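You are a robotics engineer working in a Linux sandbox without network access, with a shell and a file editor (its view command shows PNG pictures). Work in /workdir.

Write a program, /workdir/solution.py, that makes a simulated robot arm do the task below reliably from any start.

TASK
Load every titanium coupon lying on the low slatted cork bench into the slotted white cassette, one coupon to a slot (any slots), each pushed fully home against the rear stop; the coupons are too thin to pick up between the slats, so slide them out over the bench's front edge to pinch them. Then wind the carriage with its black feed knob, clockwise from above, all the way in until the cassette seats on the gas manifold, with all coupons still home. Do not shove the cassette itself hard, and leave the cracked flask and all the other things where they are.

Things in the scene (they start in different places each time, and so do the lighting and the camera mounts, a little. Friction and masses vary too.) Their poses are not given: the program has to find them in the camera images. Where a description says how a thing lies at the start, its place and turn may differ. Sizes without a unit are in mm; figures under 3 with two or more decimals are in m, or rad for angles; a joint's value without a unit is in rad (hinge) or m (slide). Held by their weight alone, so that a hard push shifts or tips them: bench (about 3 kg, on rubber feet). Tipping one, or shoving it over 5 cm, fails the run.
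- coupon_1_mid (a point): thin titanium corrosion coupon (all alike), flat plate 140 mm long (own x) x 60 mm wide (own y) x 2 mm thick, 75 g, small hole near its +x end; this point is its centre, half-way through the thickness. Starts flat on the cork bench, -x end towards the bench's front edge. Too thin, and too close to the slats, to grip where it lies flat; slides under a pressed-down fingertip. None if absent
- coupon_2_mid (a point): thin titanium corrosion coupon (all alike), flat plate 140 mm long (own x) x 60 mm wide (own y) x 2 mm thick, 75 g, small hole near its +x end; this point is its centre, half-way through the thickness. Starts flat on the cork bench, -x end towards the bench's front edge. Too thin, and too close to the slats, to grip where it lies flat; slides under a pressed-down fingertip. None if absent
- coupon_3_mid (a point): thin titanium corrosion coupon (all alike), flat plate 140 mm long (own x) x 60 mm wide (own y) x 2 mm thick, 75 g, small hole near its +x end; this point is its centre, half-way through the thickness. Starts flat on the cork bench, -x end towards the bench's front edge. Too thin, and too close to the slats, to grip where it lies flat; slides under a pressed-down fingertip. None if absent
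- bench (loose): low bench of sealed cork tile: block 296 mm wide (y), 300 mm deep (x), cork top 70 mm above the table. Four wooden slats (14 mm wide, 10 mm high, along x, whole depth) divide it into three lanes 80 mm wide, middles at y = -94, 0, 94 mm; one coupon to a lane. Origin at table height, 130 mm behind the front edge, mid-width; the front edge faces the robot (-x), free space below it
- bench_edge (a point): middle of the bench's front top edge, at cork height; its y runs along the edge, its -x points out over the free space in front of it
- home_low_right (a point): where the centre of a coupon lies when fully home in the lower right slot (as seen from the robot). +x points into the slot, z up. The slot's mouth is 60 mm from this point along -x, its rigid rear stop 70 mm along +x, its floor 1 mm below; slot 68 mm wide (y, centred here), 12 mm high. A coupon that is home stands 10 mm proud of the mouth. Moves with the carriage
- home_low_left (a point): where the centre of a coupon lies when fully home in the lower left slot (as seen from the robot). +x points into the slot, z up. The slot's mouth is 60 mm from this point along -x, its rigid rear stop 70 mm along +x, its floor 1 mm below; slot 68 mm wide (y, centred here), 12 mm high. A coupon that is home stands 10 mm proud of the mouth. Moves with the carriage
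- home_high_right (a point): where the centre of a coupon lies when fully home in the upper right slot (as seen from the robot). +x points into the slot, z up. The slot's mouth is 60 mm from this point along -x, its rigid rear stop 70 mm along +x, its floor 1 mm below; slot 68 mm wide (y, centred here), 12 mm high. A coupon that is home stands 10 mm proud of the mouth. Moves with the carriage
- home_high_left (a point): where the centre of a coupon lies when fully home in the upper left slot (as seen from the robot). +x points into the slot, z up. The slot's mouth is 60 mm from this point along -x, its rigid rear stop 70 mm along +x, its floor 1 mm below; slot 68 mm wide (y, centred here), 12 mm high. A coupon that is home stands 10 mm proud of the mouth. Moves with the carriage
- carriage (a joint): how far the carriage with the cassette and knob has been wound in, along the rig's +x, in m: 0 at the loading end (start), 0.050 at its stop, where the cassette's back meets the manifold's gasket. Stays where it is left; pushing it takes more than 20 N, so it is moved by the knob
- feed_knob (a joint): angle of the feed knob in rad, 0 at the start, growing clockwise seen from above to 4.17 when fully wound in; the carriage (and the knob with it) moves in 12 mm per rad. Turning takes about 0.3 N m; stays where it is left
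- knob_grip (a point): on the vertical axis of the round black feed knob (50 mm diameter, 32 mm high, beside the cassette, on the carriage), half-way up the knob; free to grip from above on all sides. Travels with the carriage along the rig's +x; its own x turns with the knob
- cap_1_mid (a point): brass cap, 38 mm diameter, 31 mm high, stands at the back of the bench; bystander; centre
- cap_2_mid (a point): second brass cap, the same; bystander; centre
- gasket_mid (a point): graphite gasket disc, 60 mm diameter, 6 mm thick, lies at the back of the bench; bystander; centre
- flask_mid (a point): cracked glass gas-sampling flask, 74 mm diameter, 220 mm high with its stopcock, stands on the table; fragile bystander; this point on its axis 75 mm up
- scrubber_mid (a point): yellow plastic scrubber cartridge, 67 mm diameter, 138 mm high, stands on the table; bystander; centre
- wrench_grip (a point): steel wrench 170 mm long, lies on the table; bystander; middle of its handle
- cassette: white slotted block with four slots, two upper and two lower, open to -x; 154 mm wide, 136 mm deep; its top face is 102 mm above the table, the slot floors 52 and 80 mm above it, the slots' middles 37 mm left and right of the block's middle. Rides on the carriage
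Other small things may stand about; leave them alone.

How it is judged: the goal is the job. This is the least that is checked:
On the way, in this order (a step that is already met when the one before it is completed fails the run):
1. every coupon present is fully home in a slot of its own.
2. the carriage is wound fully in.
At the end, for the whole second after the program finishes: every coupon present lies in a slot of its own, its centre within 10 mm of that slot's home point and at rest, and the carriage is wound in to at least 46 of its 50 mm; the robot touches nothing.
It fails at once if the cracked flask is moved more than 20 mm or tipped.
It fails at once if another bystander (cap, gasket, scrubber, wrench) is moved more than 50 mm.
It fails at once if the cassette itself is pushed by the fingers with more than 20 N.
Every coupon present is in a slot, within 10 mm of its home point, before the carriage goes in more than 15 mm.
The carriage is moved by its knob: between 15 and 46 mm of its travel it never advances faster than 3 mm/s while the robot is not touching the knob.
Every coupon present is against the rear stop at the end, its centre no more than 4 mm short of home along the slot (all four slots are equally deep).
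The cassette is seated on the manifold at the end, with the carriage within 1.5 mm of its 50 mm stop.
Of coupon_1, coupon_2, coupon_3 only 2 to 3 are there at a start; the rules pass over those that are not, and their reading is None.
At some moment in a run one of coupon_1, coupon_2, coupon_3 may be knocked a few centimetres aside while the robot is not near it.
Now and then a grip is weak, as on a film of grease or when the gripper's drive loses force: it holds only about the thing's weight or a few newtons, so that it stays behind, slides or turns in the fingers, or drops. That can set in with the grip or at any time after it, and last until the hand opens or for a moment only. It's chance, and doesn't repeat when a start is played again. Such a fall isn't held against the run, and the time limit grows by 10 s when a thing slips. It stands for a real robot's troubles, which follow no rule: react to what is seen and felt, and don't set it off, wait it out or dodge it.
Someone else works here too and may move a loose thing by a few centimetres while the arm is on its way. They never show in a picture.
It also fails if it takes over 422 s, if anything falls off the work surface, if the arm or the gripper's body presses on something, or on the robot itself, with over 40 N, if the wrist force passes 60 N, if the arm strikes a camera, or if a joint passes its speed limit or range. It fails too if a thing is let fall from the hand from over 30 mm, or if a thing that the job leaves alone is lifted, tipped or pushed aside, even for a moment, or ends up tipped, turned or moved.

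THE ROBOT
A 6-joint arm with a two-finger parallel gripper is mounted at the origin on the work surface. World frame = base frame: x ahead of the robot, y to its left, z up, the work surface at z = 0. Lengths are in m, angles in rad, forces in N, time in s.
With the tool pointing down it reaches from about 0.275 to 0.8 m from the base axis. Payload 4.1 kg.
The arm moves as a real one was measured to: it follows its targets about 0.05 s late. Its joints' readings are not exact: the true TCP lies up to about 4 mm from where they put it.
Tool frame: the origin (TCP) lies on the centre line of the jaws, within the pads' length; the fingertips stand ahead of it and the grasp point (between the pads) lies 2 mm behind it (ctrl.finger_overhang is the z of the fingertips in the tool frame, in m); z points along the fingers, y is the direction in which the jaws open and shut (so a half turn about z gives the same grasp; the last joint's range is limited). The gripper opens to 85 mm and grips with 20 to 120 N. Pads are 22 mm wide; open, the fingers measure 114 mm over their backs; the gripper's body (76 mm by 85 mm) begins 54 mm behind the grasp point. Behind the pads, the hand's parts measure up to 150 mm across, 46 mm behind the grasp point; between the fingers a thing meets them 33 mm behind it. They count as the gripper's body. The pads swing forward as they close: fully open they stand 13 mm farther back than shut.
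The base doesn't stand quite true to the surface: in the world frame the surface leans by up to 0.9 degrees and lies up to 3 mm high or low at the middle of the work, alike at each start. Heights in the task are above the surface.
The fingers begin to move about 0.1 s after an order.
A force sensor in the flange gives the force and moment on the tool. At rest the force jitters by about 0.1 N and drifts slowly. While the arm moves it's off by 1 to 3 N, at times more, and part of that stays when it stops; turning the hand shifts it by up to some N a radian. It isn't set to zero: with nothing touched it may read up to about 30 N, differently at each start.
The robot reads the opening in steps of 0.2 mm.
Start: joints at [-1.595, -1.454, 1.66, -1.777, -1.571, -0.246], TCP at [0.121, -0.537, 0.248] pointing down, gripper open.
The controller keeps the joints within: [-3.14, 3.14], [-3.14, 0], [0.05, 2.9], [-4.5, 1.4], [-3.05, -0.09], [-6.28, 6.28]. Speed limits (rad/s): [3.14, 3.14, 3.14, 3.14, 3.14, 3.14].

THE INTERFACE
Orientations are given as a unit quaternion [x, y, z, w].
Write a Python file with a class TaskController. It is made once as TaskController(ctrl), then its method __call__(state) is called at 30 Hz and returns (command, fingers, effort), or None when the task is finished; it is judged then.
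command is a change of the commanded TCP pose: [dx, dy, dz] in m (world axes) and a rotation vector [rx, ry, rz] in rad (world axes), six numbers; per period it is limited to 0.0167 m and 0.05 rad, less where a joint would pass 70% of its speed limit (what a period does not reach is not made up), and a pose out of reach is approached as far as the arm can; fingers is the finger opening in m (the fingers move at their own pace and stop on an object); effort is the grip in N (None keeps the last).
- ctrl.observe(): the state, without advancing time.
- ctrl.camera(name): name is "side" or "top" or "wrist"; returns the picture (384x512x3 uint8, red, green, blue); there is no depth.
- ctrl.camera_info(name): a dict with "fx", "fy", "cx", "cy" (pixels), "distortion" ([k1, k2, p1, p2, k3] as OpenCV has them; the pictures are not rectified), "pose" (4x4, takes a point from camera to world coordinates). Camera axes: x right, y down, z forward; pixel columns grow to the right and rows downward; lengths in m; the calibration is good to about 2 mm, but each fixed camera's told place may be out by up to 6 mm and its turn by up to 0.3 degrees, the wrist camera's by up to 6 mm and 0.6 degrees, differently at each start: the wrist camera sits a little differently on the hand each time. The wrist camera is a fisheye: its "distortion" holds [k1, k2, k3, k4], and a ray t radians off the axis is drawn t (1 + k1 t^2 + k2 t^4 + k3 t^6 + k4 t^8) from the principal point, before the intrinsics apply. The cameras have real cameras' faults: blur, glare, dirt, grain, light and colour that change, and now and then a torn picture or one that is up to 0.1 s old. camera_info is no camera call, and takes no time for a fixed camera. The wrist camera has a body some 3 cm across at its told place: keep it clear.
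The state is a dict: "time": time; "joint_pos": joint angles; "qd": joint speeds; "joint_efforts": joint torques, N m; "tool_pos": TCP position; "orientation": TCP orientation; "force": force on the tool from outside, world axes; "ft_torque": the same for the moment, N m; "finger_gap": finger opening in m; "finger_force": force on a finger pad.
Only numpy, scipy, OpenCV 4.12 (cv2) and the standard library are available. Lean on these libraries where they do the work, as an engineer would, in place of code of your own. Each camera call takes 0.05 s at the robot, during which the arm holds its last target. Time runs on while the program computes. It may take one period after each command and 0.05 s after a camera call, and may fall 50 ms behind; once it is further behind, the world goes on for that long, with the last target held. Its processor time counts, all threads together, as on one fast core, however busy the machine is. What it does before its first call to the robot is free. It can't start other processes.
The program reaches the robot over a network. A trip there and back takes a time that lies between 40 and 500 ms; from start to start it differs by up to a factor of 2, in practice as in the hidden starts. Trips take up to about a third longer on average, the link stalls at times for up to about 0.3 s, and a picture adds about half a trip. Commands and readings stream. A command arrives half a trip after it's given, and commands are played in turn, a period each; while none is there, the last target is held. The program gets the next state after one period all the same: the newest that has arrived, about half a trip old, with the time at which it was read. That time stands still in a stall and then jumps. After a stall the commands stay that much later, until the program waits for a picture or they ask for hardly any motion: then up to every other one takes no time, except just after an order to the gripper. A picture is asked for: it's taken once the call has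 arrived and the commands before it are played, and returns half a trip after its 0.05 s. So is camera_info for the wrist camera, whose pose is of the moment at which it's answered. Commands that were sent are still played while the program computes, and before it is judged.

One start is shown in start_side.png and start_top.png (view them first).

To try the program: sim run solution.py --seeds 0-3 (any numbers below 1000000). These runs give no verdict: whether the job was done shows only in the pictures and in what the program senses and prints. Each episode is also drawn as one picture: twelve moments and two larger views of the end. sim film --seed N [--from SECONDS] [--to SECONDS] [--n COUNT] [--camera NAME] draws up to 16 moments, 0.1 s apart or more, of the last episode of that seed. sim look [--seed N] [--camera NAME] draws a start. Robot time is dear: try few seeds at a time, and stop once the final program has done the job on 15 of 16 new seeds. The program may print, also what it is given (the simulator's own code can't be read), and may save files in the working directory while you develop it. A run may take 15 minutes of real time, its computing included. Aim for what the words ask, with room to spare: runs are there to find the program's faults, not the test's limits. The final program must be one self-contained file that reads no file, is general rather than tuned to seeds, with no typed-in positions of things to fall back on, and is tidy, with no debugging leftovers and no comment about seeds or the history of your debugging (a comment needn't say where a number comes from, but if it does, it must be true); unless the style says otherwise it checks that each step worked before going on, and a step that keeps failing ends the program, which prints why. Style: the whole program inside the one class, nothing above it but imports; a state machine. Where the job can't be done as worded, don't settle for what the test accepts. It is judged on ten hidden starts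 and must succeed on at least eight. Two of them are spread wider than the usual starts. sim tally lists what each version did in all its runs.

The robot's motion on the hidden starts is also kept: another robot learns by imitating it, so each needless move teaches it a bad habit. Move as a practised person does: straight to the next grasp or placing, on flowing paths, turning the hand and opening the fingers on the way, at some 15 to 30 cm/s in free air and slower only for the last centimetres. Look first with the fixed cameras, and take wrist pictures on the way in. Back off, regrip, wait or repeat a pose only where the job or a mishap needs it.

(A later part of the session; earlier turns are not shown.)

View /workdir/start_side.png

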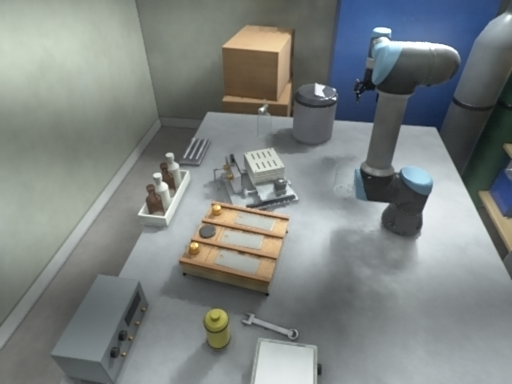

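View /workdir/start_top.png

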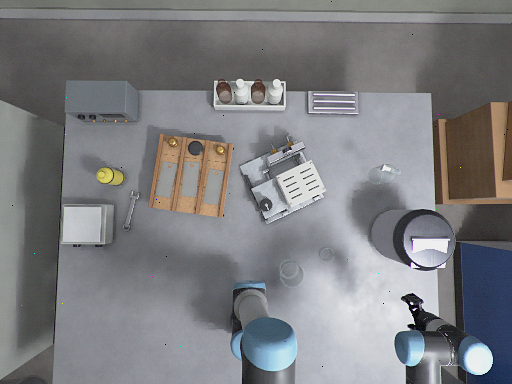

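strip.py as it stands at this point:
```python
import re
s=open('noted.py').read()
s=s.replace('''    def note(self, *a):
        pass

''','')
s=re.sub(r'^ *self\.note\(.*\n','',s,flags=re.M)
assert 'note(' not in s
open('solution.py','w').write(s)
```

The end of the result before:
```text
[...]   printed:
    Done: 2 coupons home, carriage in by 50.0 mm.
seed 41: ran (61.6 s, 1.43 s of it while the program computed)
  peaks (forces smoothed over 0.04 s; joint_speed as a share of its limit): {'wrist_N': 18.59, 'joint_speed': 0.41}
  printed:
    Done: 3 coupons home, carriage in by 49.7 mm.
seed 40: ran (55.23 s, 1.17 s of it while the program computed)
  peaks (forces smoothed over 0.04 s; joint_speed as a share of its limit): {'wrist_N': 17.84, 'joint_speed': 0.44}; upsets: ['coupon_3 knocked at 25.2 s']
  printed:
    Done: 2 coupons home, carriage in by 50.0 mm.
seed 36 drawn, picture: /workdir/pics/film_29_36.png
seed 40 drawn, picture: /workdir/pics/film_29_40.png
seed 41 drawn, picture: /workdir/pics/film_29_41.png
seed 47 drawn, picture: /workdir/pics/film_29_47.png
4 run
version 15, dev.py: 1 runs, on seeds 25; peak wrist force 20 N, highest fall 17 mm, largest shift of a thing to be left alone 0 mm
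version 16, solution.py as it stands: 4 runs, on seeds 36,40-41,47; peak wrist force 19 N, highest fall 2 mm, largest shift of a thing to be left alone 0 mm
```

```bash
cd /workdir && awk 'length>120{print FILENAME": "FNR": "$0}' solution.py; cat > ends.py <<'E'
import sys,glob,cv2,numpy as np,os
o=[]
for s in sys.argv[1:]:
    f=max(glob.glob(f'pics/film_*_{s}.png'),key=os.path.getmtime);a=cv2.imread(f)
    st=cv2.resize(a[:225,:300],(600,450));m=np.hstack([st,a[675:]]);cv2.putText(m,s,(5,60),0,1.2,(0,0,255),2);o.append(m)
cv2.imwrite('z1.png',np.vstack(o))
E
python3 ends.py 36 47 41 40
```

View /workdir/z1.png

```text
solution.py: 827:         yield from self.glide((self.grip_pose(coupon, 0.022), self.FAST), (self.grip_pose(coupon), self.NEAR), blend=0.3)
```

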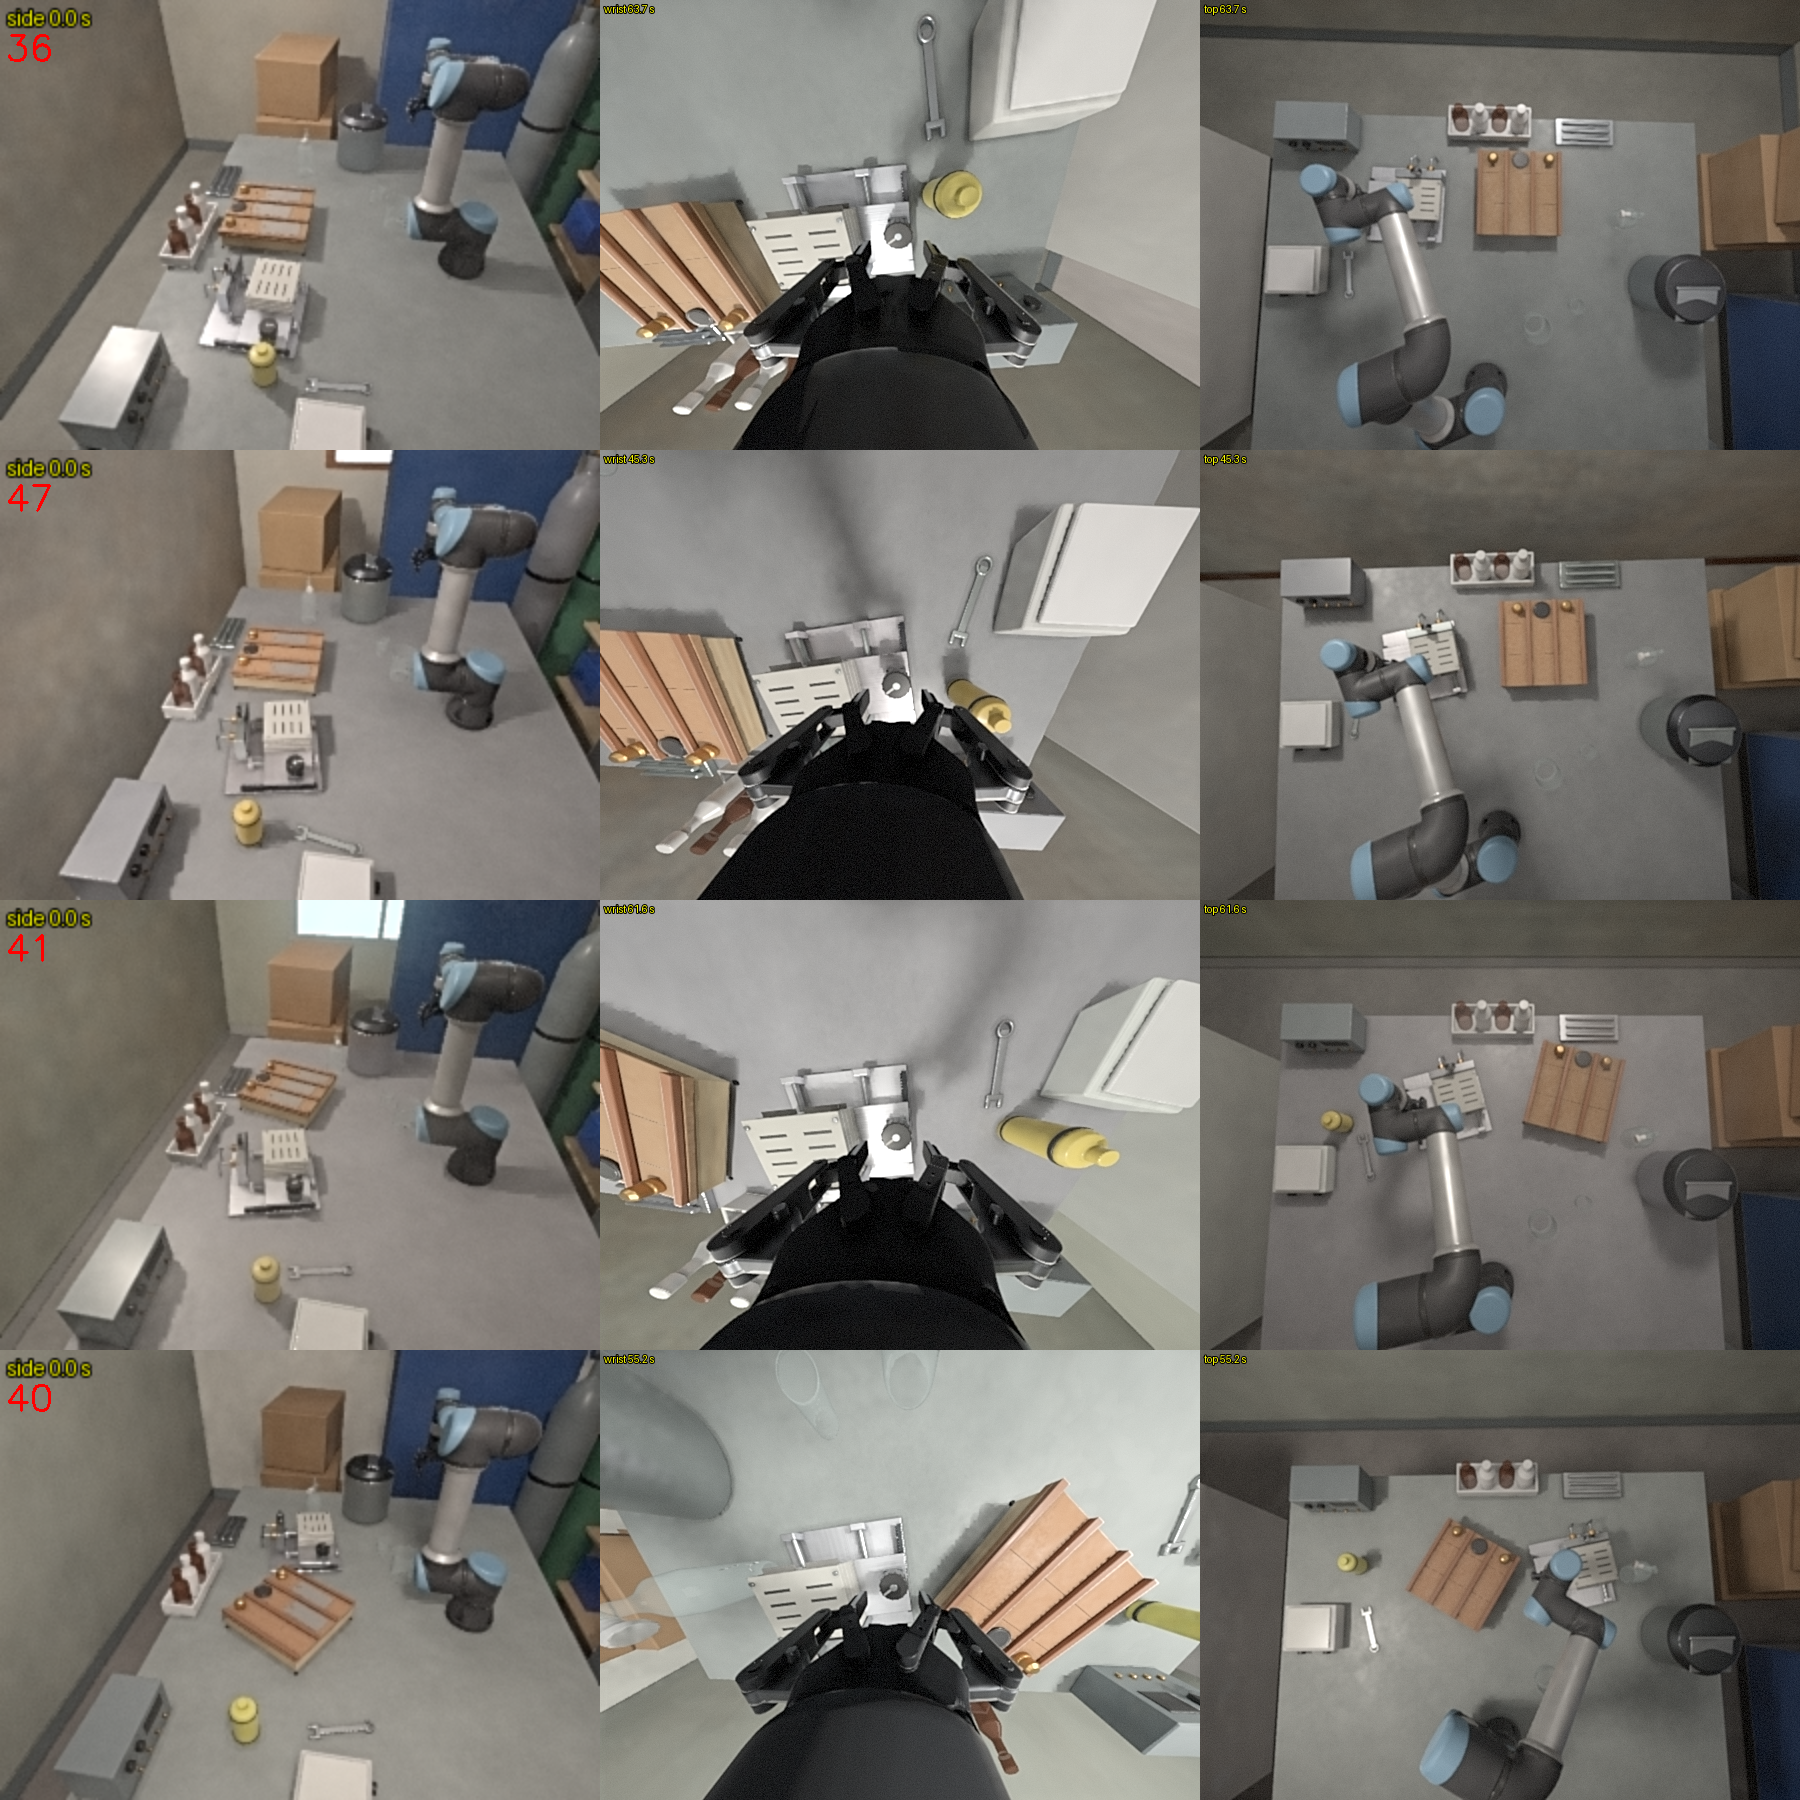

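```bash
cd /workdir && python3 - <<'E'
s=open('noted.py').read()
def r(a,b):
    global s
    assert s.count(a)==1,(s.count(a),a)
    s=s.replace(a,b)
r('''(self.grip_pose(coupon, 0.022), self.FAST), (self.grip_pose(coupon), self.NEAR), blend=0.3)''','''(self.grip_pose(coupon, 0.022), self.FAST),
                              (self.grip_pose(coupon), self.NEAR), blend=0.3)''')
open('noted.py','w').write(s)
E
python3 strip.py; sed -n '470,545p;860,1000p' solution.py; grep -n -i -e seed -e debug -e 'open(' -e TODO solution.py; python3 - <<'E'
import re
s=open('/workdir/solution.py').read()
for n in set(re.findall(r'def (\w+)',s))|set(re.findall(r'\b([A-Z][A-Z_]{2,})\b',s)):
    if len(re.findall(r'\b'+n+r'\b',s))<2: print('unused',n)
E
```

```bash
cd /workdir && sim film --seed 36 --camera wrist --from 54 --to 57 --n 4; sim film --seed 36 --camera side --from 63.7 --to 63.7 --n 1; ls -t pics | head -2
```

```text
    def table(self):
        """A frame on the work surface."""
        return self.frame(z=(self.bench[2, 3] - self.BENCH_TOP + self.cassette[2, 3] - self.CASSETTE_TOP) / 2)

    def find_stray(self, view, radius, step):
        """Updates the pose of a lost coupon. It lies near where it was last known to be,
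        flat on the table or with its nose up on something, or it sticks out of the slot."""
        a, table = self.COUPON_HALF[0], self.table()
        shifts = np.stack(np.meshgrid(*2 * [np.arange(-radius, radius, step)]), -1).reshape(-1, 2)
        centres = self.stray[:2, 3] + shifts[np.linalg.norm(shifts, axis=1) < radius]
        ahead = np.arctan2(self.stray[1, 3], self.stray[0, 3]) / 2
        turns = np.arange(-np.pi / 2, np.pi / 2, step / 0.08)
        if radius < 0.05:
            ahead, turns = self.yaw(self.stray), turns[np.abs(turns) < 0.25]
        shapes = np.array([table @ self.frame(0, 0, 0.001 + a * np.sin(pitch), ahead + turn, -pitch)
                           for pitch in np.radians((0, 5, 12, 21, 30, 38))
                           for turn in turns if pitch < 0.1 or abs(turn) < 0.9])
        poses = np.repeat(shapes, len(centres), axis=0)
        poses[:, :2, 3] = np.tile(centres, (len(shapes), 1))
        rear, nose = (poses[:, :3, 3] + s * a * poses[:, :3, 0] for s in (-1, 1))
        raised = nose[:, 2] - table[2, 3]
        propped = np.where(raised < 0.02, self.occupied(nose, 0.008), self.occupied(nose, -0.004))
        poses = poses[~self.occupied(rear, 0.0) & ((raised < 0.005) | propped)]
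        scores = self.likeness(view, poses, 0.5 + 250 * step)
        edges = self.outline(a, 0, 0.001, self.COUPON_HALF, (24, 12))
        found = []
        for _ in range(6):
            guess = poses[scores.argmax()]
            pose, quality = self.fit(view, "metal", guess @ self.frame(-a), edges,
                                     (0.004, 0.004, 0.002, 0.05, 0.07, 0), (4, 3, 2, 2))
            pose = pose @ self.frame(a)
            plausible = abs(pose[2, 0] - guess[2, 0]) < 0.15
            found.append((self.likeness(view, pose[None], 1.0)[0] * quality * plausible, pose))
            scores[np.linalg.norm(poses[:, :3, 3] - guess[:3, 3], axis=1) < 0.008] = -1
        if self.slot is not None:
            found.append(self.find_in_slot(view))
        score, pose = max(found, key=lambda item: item[0])
        if score < 0.6 - 0.06 * self.tries.get("the lost coupon is not seen", 0):
            return False
        self.stray = pose
        return True

    def find_in_slot(self, view):
        """Score and pose of the best fit of a coupon that sticks out of the slot. With its
        centre outside it tips until its nose meets the ceiling or its rear end the table."""
        a, (y, floor) = self.COUPON_HALF[0], self.slot
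        poses, outer_parts = [], []
        for depth in np.arange(0.006, 0.120, 0.001):
            slope = min(0.010 / depth, (self.CASSETTE_TOP + floor) / (2 * a - depth)) if depth < a else 0.0
            for side, turn in product((-0.002, 0, 0.002), (-0.03, 0, 0.03)):
                mouth = self.cassette @ self.frame(0, y + side, floor + 0.001, turn, -np.arcsin(slope))
                poses.append(mouth @ self.frame(depth - a))
                outer_parts.append(mouth @ np.diag([1 - depth / (2 * a), 1, 1, 1]) @ self.frame(-a))
        scores = self.likeness(view, np.array(outer_parts), 1.0)
        return scores.max(), poses[scores.argmax()]

    def occupied(self, points, margin):
        """Which points lie over the bench or the rig."""
        x, y, _ = self.apply(np.linalg.inv(self.bench), points).T
        u, v, _ = self.apply(np.linalg.inv(self.cassette), points).T
        return (self.box(x - self.BENCH_DEPTH / 2, y, self.BENCH_DEPTH / 2 + margin, self.BENCH_HALF_WIDTH + margin)
                | self.box(u - 0.100, v - 0.055, 0.124 + margin, 0.134 + margin))

    def seen_home(self, view, slot):
        """Whether a coupon's end shows where it should when the coupon is home. Titanium is
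        a little warmer in colour than the rig and the table, in shadow as in light."""
        y, floor = slot
        plane = self.cassette @ self.frame(0, y, floor + 0.002)
        metal, clear, x, _ = self.plan_view(view, "metal", plane, (-0.070, 0.0), (-0.024, 0.024), 0.0005)
        white = np.median(self.plan_view(view, "grey", self.cassette, (0.005, 0.020), (-0.05, 0.05), 0.005)[0])
        warmth = cv2.blur(metal[..., 1] / (4 * metal[..., 0] + 10), (5, 1))
        warmth[metal[..., 0] > min(0.97 * white, 245)] = np.percentile(warmth, 5)      # the rig's highlights
        warmth = ndimage.median_filter(warmth, (11, 1))
        steps = np.median((warmth[14:] - warmth[:-14]) * clear[14:] * clear[:-14], axis=1)
        proud = -x[7:-7, 0]
        at_home = steps[np.abs(proud - self.PROUD + 0.0005) < 0.001].max()
        if self.slipping():
            return self.retry("slipped", "the coupon slips in the fingers")
        if not self.find_cassette(view):
            return self.retry("aim", "the cassette is not seen")
        held, clear = self.find_held(view)
        if not clear:
            return self.retry("aim", "the coupon is not seen in the hand")
        self.held = held
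        inset = self.COUPON_HALF[0] + self.apply(np.linalg.inv(self.held), self.grip_point())[0]
        if abs(self.droop()) > 0.15 or abs(inset - self.GRIP_INSET) > 0.007:
            return self.retry("put_back", "the coupon has shifted in the fingers")
        return "insert"

    def insert(self):
        """Feeds the coupon into its slot as far as the fingers allow, and lets go."""
        # Entering the low slot nose down keeps the hand high over the table.
        dip = 0.10 if self.slot == self.LOW_SLOT else 0.01
        depth = self.COUPON_HALF[0] - self.apply(np.linalg.inv(self.held), self.grip_point())[0] - 0.033
        force, firm = None, True

        def lost():
            nonlocal firm
            firm &= not self.slipping()
            return self.empty()

        if (yield from self.glide((self.nose_at(-0.011, 0.016, dip), self.FAST),
                                  (self.nose_at(-0.006, 0.0058, dip), self.NEAR), unless=self.slipping)):
            force = yield from self.feel(self.nose_at(depth, 0.0052), 0.10, (0.004, 0.008), 0.0028, 3.5, unless=lost)
        entered = self.apply(self.relative(self.measured() @ self.held, self.cassette), (self.COUPON_HALF[0], 0, 0))[0]
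        if entered < depth - 0.006:
            if force is None:
                return self.retry("slipped", "the coupon slips in the fingers")
            back = self.moved(self.hand, -self.cassette[:3, 0] * (max(entered, 0) + 0.015))
            yield from self.glide((back, self.NEAR), (self.aim_pose(), self.NEAR))
            return self.retry("aim", "the coupon catches on the slot")
        yield from self.open_to(0.072)
        if not firm:
            return self.retry("search", "the coupon may have stayed behind in the slot")
        end = entered - 2 * self.COUPON_HALF[0]
        for pose in self.path((self.push_pose(end - 0.010), self.NEAR), blend=0.3):
            if self.apply(self.relative(pose, self.cassette), self.pusher())[0] < end - 0.002:
                self.fingers = self.PUSH_GAP
            yield pose
        yield from self.hold(1.5, self.empty)
        if not self.empty():
            yield from self.open_to(0.072)
            return self.retry("search", "the coupon has stayed behind in the slot")
        return "push"

    def push(self):
        """Pushes the coupon in with the sides of the fingertips until the rear stop is felt."""
        def reached(hand):
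            return self.apply(self.relative(hand, self.cassette), self.pusher())[0]

        way = -self.PROUD - reached(self.hand)
        force = yield from self.feel(self.push_pose(0.004 - self.PROUD), 0.09, (way - 0.003, 1.0), 0.0025, 3.5)
        if force is None or reached(self.measured()) < -self.PROUD - 0.0045:
            self.stray = self.cassette @ self.frame(-0.03, *self.slot)
            return self.retry("search", "the coupon is not felt against the rear stop")
        self.loaded.append(self.slot)
        self.stray = self.slot = None
        self.tries.clear()
        return "approach" if len(self.loaded) < self.total else "inspect"

    def inspect(self):
        """Checks, on the way to the knob, that no coupon has been knocked out again."""
        self.fingers = 0.070
        yield from self.glide((self.moved(self.hand, -0.012 * self.cassette[:3, 0]), self.NEAR),
                              (self.tool(self.cassette, -0.052, self.HIGH_SLOTS[1][0], 0.042), self.FAST))
        while not self.find_cassette(view := (yield from self.wrist_picture())):
            if self.retry("inspect", "the cassette is not seen") == "done":
                return "done"
        if self.pick_loose(view, self.loaded[:-1]):
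            return self.retry("reach_in", "a coupon does not look home")
        return "finish" if self.wound() else "wind"

    def pick_loose(self, view, slots):
        """Takes up the first slot whose coupon does not look home. One that has been
        pushed a second time is known to be home by touch."""
        for slot in slots:
            if slot not in self.pushed_again and not self.seen_home(view, slot):
                self.pushed_again.append(slot)
                self.loaded.remove(slot)
                self.slot, self.stray = slot, self.cassette @ self.frame(0.005, slot[0], slot[1] + 0.001)
                return True
        return False

    def wound(self):
        return self.turned > self.FULL_TURN - 0.08

    def wind(self):
        """Turns the knob to its stop in one grip, following the carriage."""
        knob = self.cassette @ self.frame(*self.KNOB_TOP)
        rest = self.FULL_TURN - self.turned
        if self.turned < 0.01 and self.hand[2, 2] > -0.99:
            heading = 1.0       # wound up beforehand, to share the long turn
        else:
            heading = self.yaw(self.relative(self.hand, knob)) + max(0, self.now["joint_pos"][5] + rest - 5.0)

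        def at(turn, up=0.0):
            return knob @ self.frame(self.FEED * min(turn, rest), 0, up - 0.005, heading - turn, 0, np.pi)

        self.fingers = 0.070
        yield from self.glide((at(0, 0.035), self.FAST), (at(0), self.NEAR))
        yield from self.hold(1.0, lambda: np.linalg.norm(self.now["tool_pos"] - self.hand[:3, 3]) < 0.001)
        free_force, moment = self.now["force"], self.now["ft_torque"][2]
        yield from self.close_on(self.KNOB_WIDTH, 35.0)
        turn = pace = 0.0
        give = np.zeros(3)
        while turn < rest + 0.3 and self.gripping(self.KNOB_WIDTH):
            force = self.now["force"] - free_force
            # The moment's reading drifts as the hand turns; the stop shows as a sudden rise.
            moment += 0.1 * (self.now["ft_torque"][2] - moment)
            if (turn > rest and self.now["ft_torque"][2] - moment > 0.5) or np.hypot(*force[:2]) > 32:
                break
            # Give way to side forces, which come from turning about a slightly wrong axis.
            give += 9e-6 * (force - np.clip(force, -2, 2)) * (1, 1, 0)
            pace = min(pace + 3 * self.DT, 1.3, 0.25 + 2.5 * max(rest - 0.05 - turn, 0))
            turn += pace * self.DT
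            yield self.moved(at(turn), give)
        yield from self.open_to(0.070)
        yield from self.glide((self.moved(self.hand, (0, 0, 0.050)), 0.18))
        return "verify"

    def verify(self):
        """Sees that the knob's pointer is at the stop and the coupons are still home."""
        view = yield from self.wrist_picture()
        if not self.find_knob(view):
            return self.retry("verify", "the knob's pointer is not seen")
        if not self.wound():
            return self.retry("wind", "the knob is short of its stop")
        if self.find_cassette(view) and not self.pick_loose(view, self.loaded[::-1]):
            return "finish"
        # Turn the wrist back the way it came, not the shorter way round.
        unwind = max(self.now["joint_pos"][5] - 1.0, 0.0)
        for _ in range(2):
            yield from self.glide((self.moved(self.hand, (0, 0, 0, 0, 0, unwind / 2)), self.FAST))
        return "inspect" if self.slot is None else self.retry("reach_in", "a coupon does not look home")

    def finish(self):
        yield self.hand
unused TCP
unused MORPH_CLOSE
unused __call__
unused INTER_NEAREST
unused BORDER_CONSTANT
unused __init__
```

```text
picture: /workdir/pics/part_10_36.png
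picture: /workdir/pics/part_11_36.png
part_11_36.png
part_10_36.png
```

View /workdir/pics/part_10_36.png

```bash
cd /workdir && sim run solution.py --seeds 100-103 | grep -v -e drawn -e printed; sim tally | tail -1; python3 ends.py 100 101 102 103
```

View /workdir/z1.png

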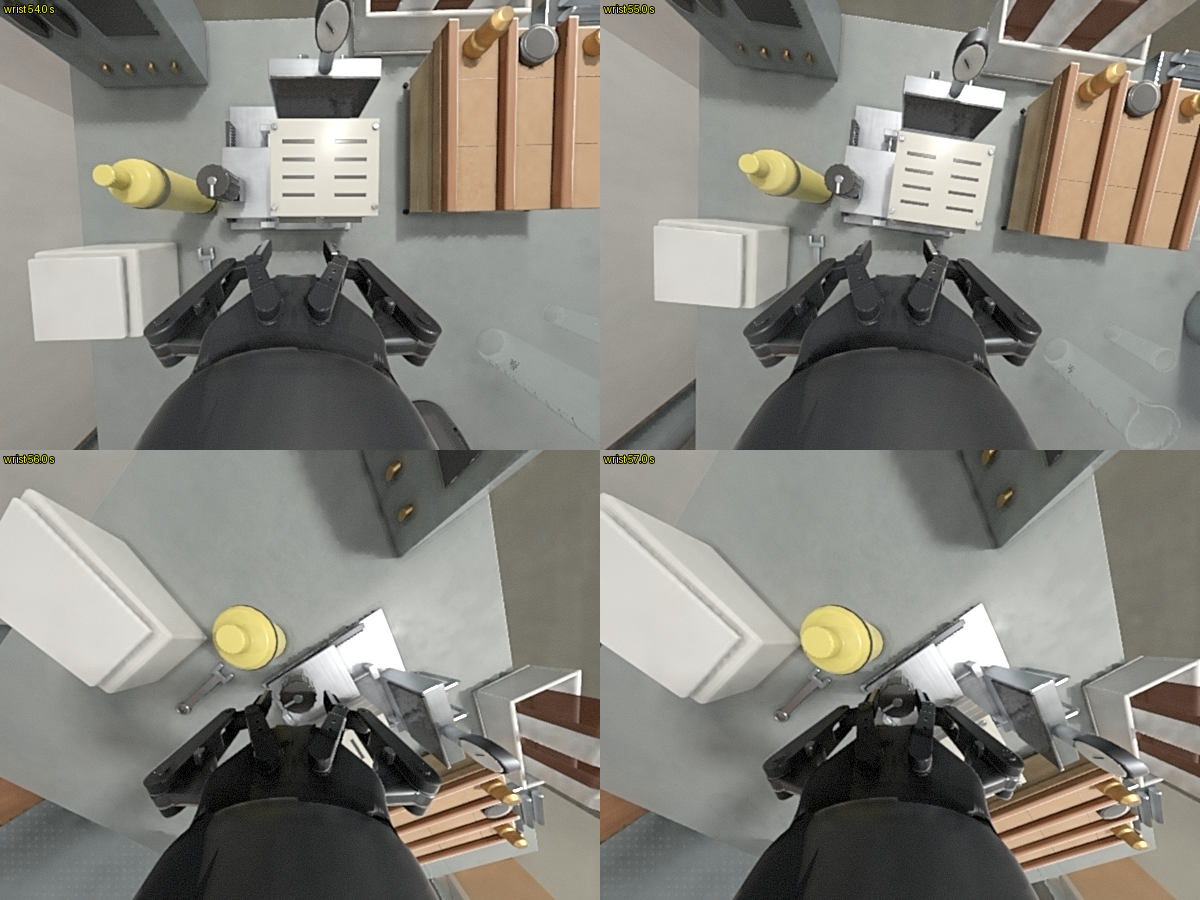

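```text
seed 100: ran (68.47 s, 3.14 s of it while the program computed)
  peaks (forces smoothed over 0.04 s; joint_speed as a share of its limit): {'wrist_N': 23.73, 'joint_speed': 0.41}; upsets: ['coupon_3 knocked at 21.8 s']
    30.5 s: the coupon slips in the fingers.
    35.3 s: the coupon is not on the bench.
    Done: 2 coupons home, carriage in by 49.8 mm.
seed 101: ran (51.45 s, 1.61 s of it while the program computed)
  peaks (forces smoothed over 0.04 s; joint_speed as a share of its limit): {'wrist_N': 17.86, 'joint_speed': 0.41}
    Done: 2 coupons home, carriage in by 50.0 mm.
seed 102: ran (61.39 s, 1.59 s of it while the program computed)
  peaks (forces smoothed over 0.04 s; joint_speed as a share of its limit): {'wrist_N': 18.94, 'joint_speed': 0.42}; upsets: ['coupon_2 knocked at 32.2 s']
    15.6 s: the coupon has shifted in the fingers.
    Done: 2 coupons home, carriage in by 50.0 mm.
seed 103: ran (61.07 s, 1.63 s of it while the program computed)
  peaks (forces smoothed over 0.04 s; joint_speed as a share of its limit): {'wrist_N': 21.03, 'joint_speed': 0.41}; upsets: ['coupon_3 knocked at 25.4 s']
    34.4 s: the coupon slips in the fingers.
    Done: 2 coupons home, carriage in by 50.0 mm.
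4 run
version 17, solution.py as it stands: 4 runs, on seeds 100-103; peak wrist force 24 N, highest fall 20 mm, largest shift of a thing to be left alone 0 mm
```

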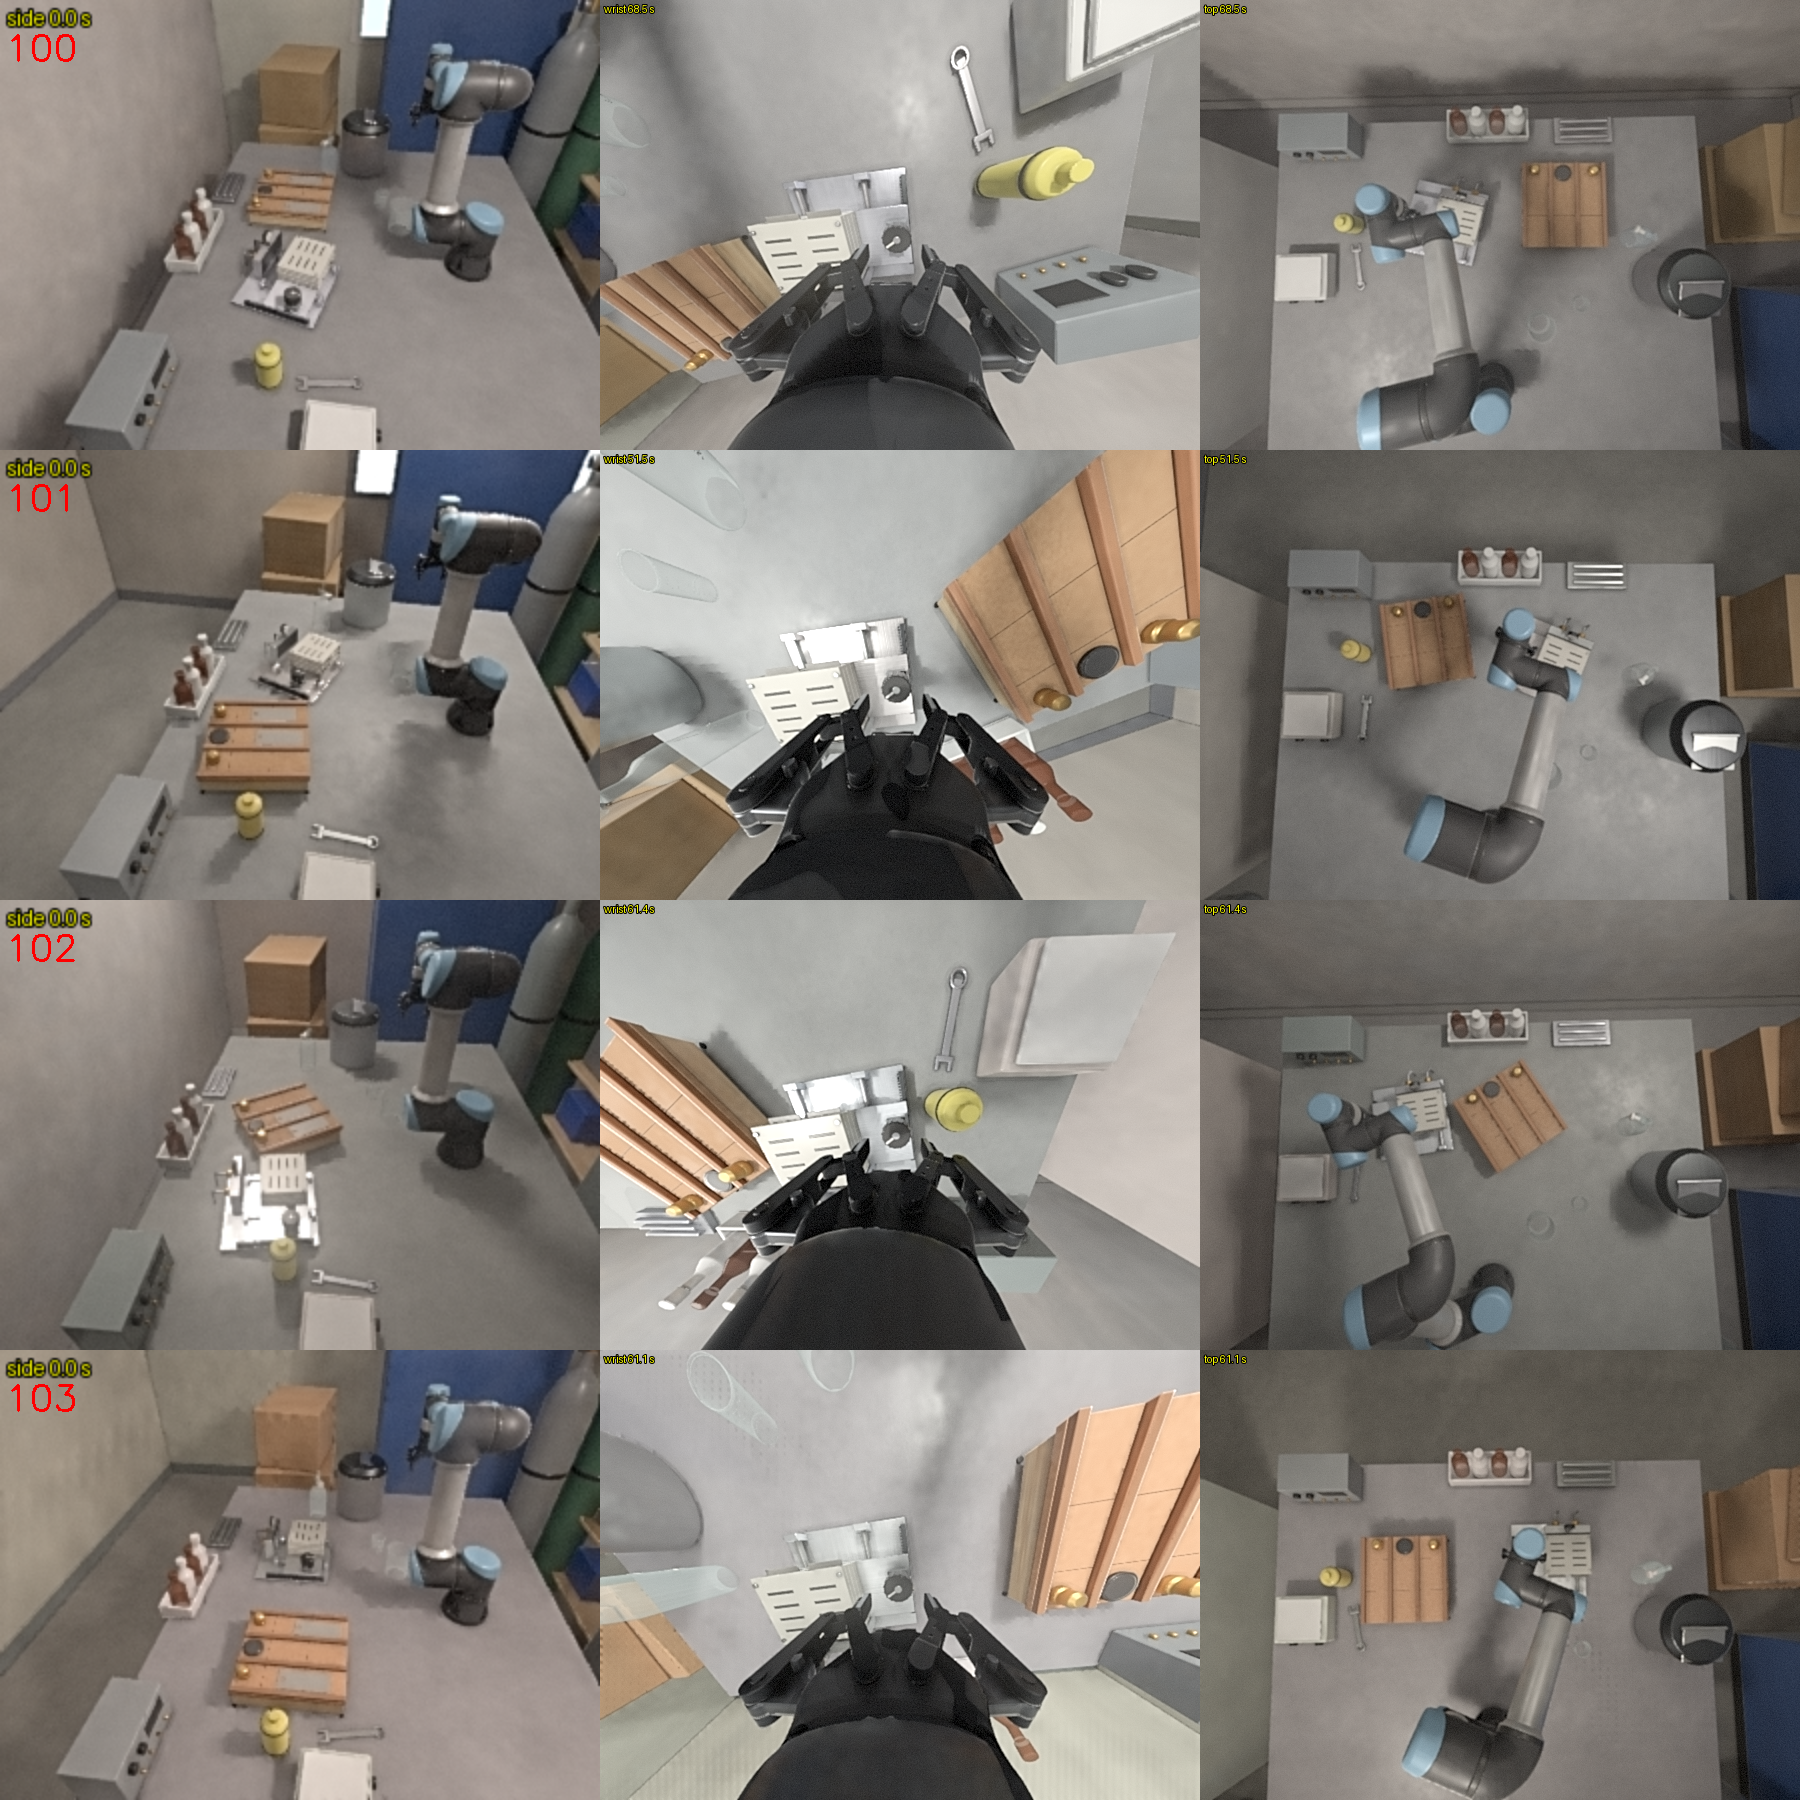

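```bash
cd /workdir && cat > mouths.py <<'E'
import sys,glob,cv2,numpy as np,os
o=[]
for s in sys.argv[1:]:
    f=max(glob.glob(f'pics/film_*_{s}.png'),key=os.path.getmtime);a=cv2.imread(f)[675:,:600]
    m=cv2.resize(a[150:280,130:330],None,fx=4,fy=4,interpolation=cv2.INTER_CUBIC);cv2.putText(m,s,(5,40),0,1.2,(0,0,255),2);o.append(m)
if len(o)%2:o.append(o[0]*0)
cv2.imwrite('z2.png',np.vstack([np.hstack(o[i:i+2]) for i in range(0,len(o),2)]))
E
python3 mouths.py 100 101 102 103; f=$(sim film --seed 100 --camera wrist --from 29.4 --to 36.9 --n 16 | awk '{print $2}'); cp $f z1.png
```

View /workdir/z1.png

View /workdir/z2.png

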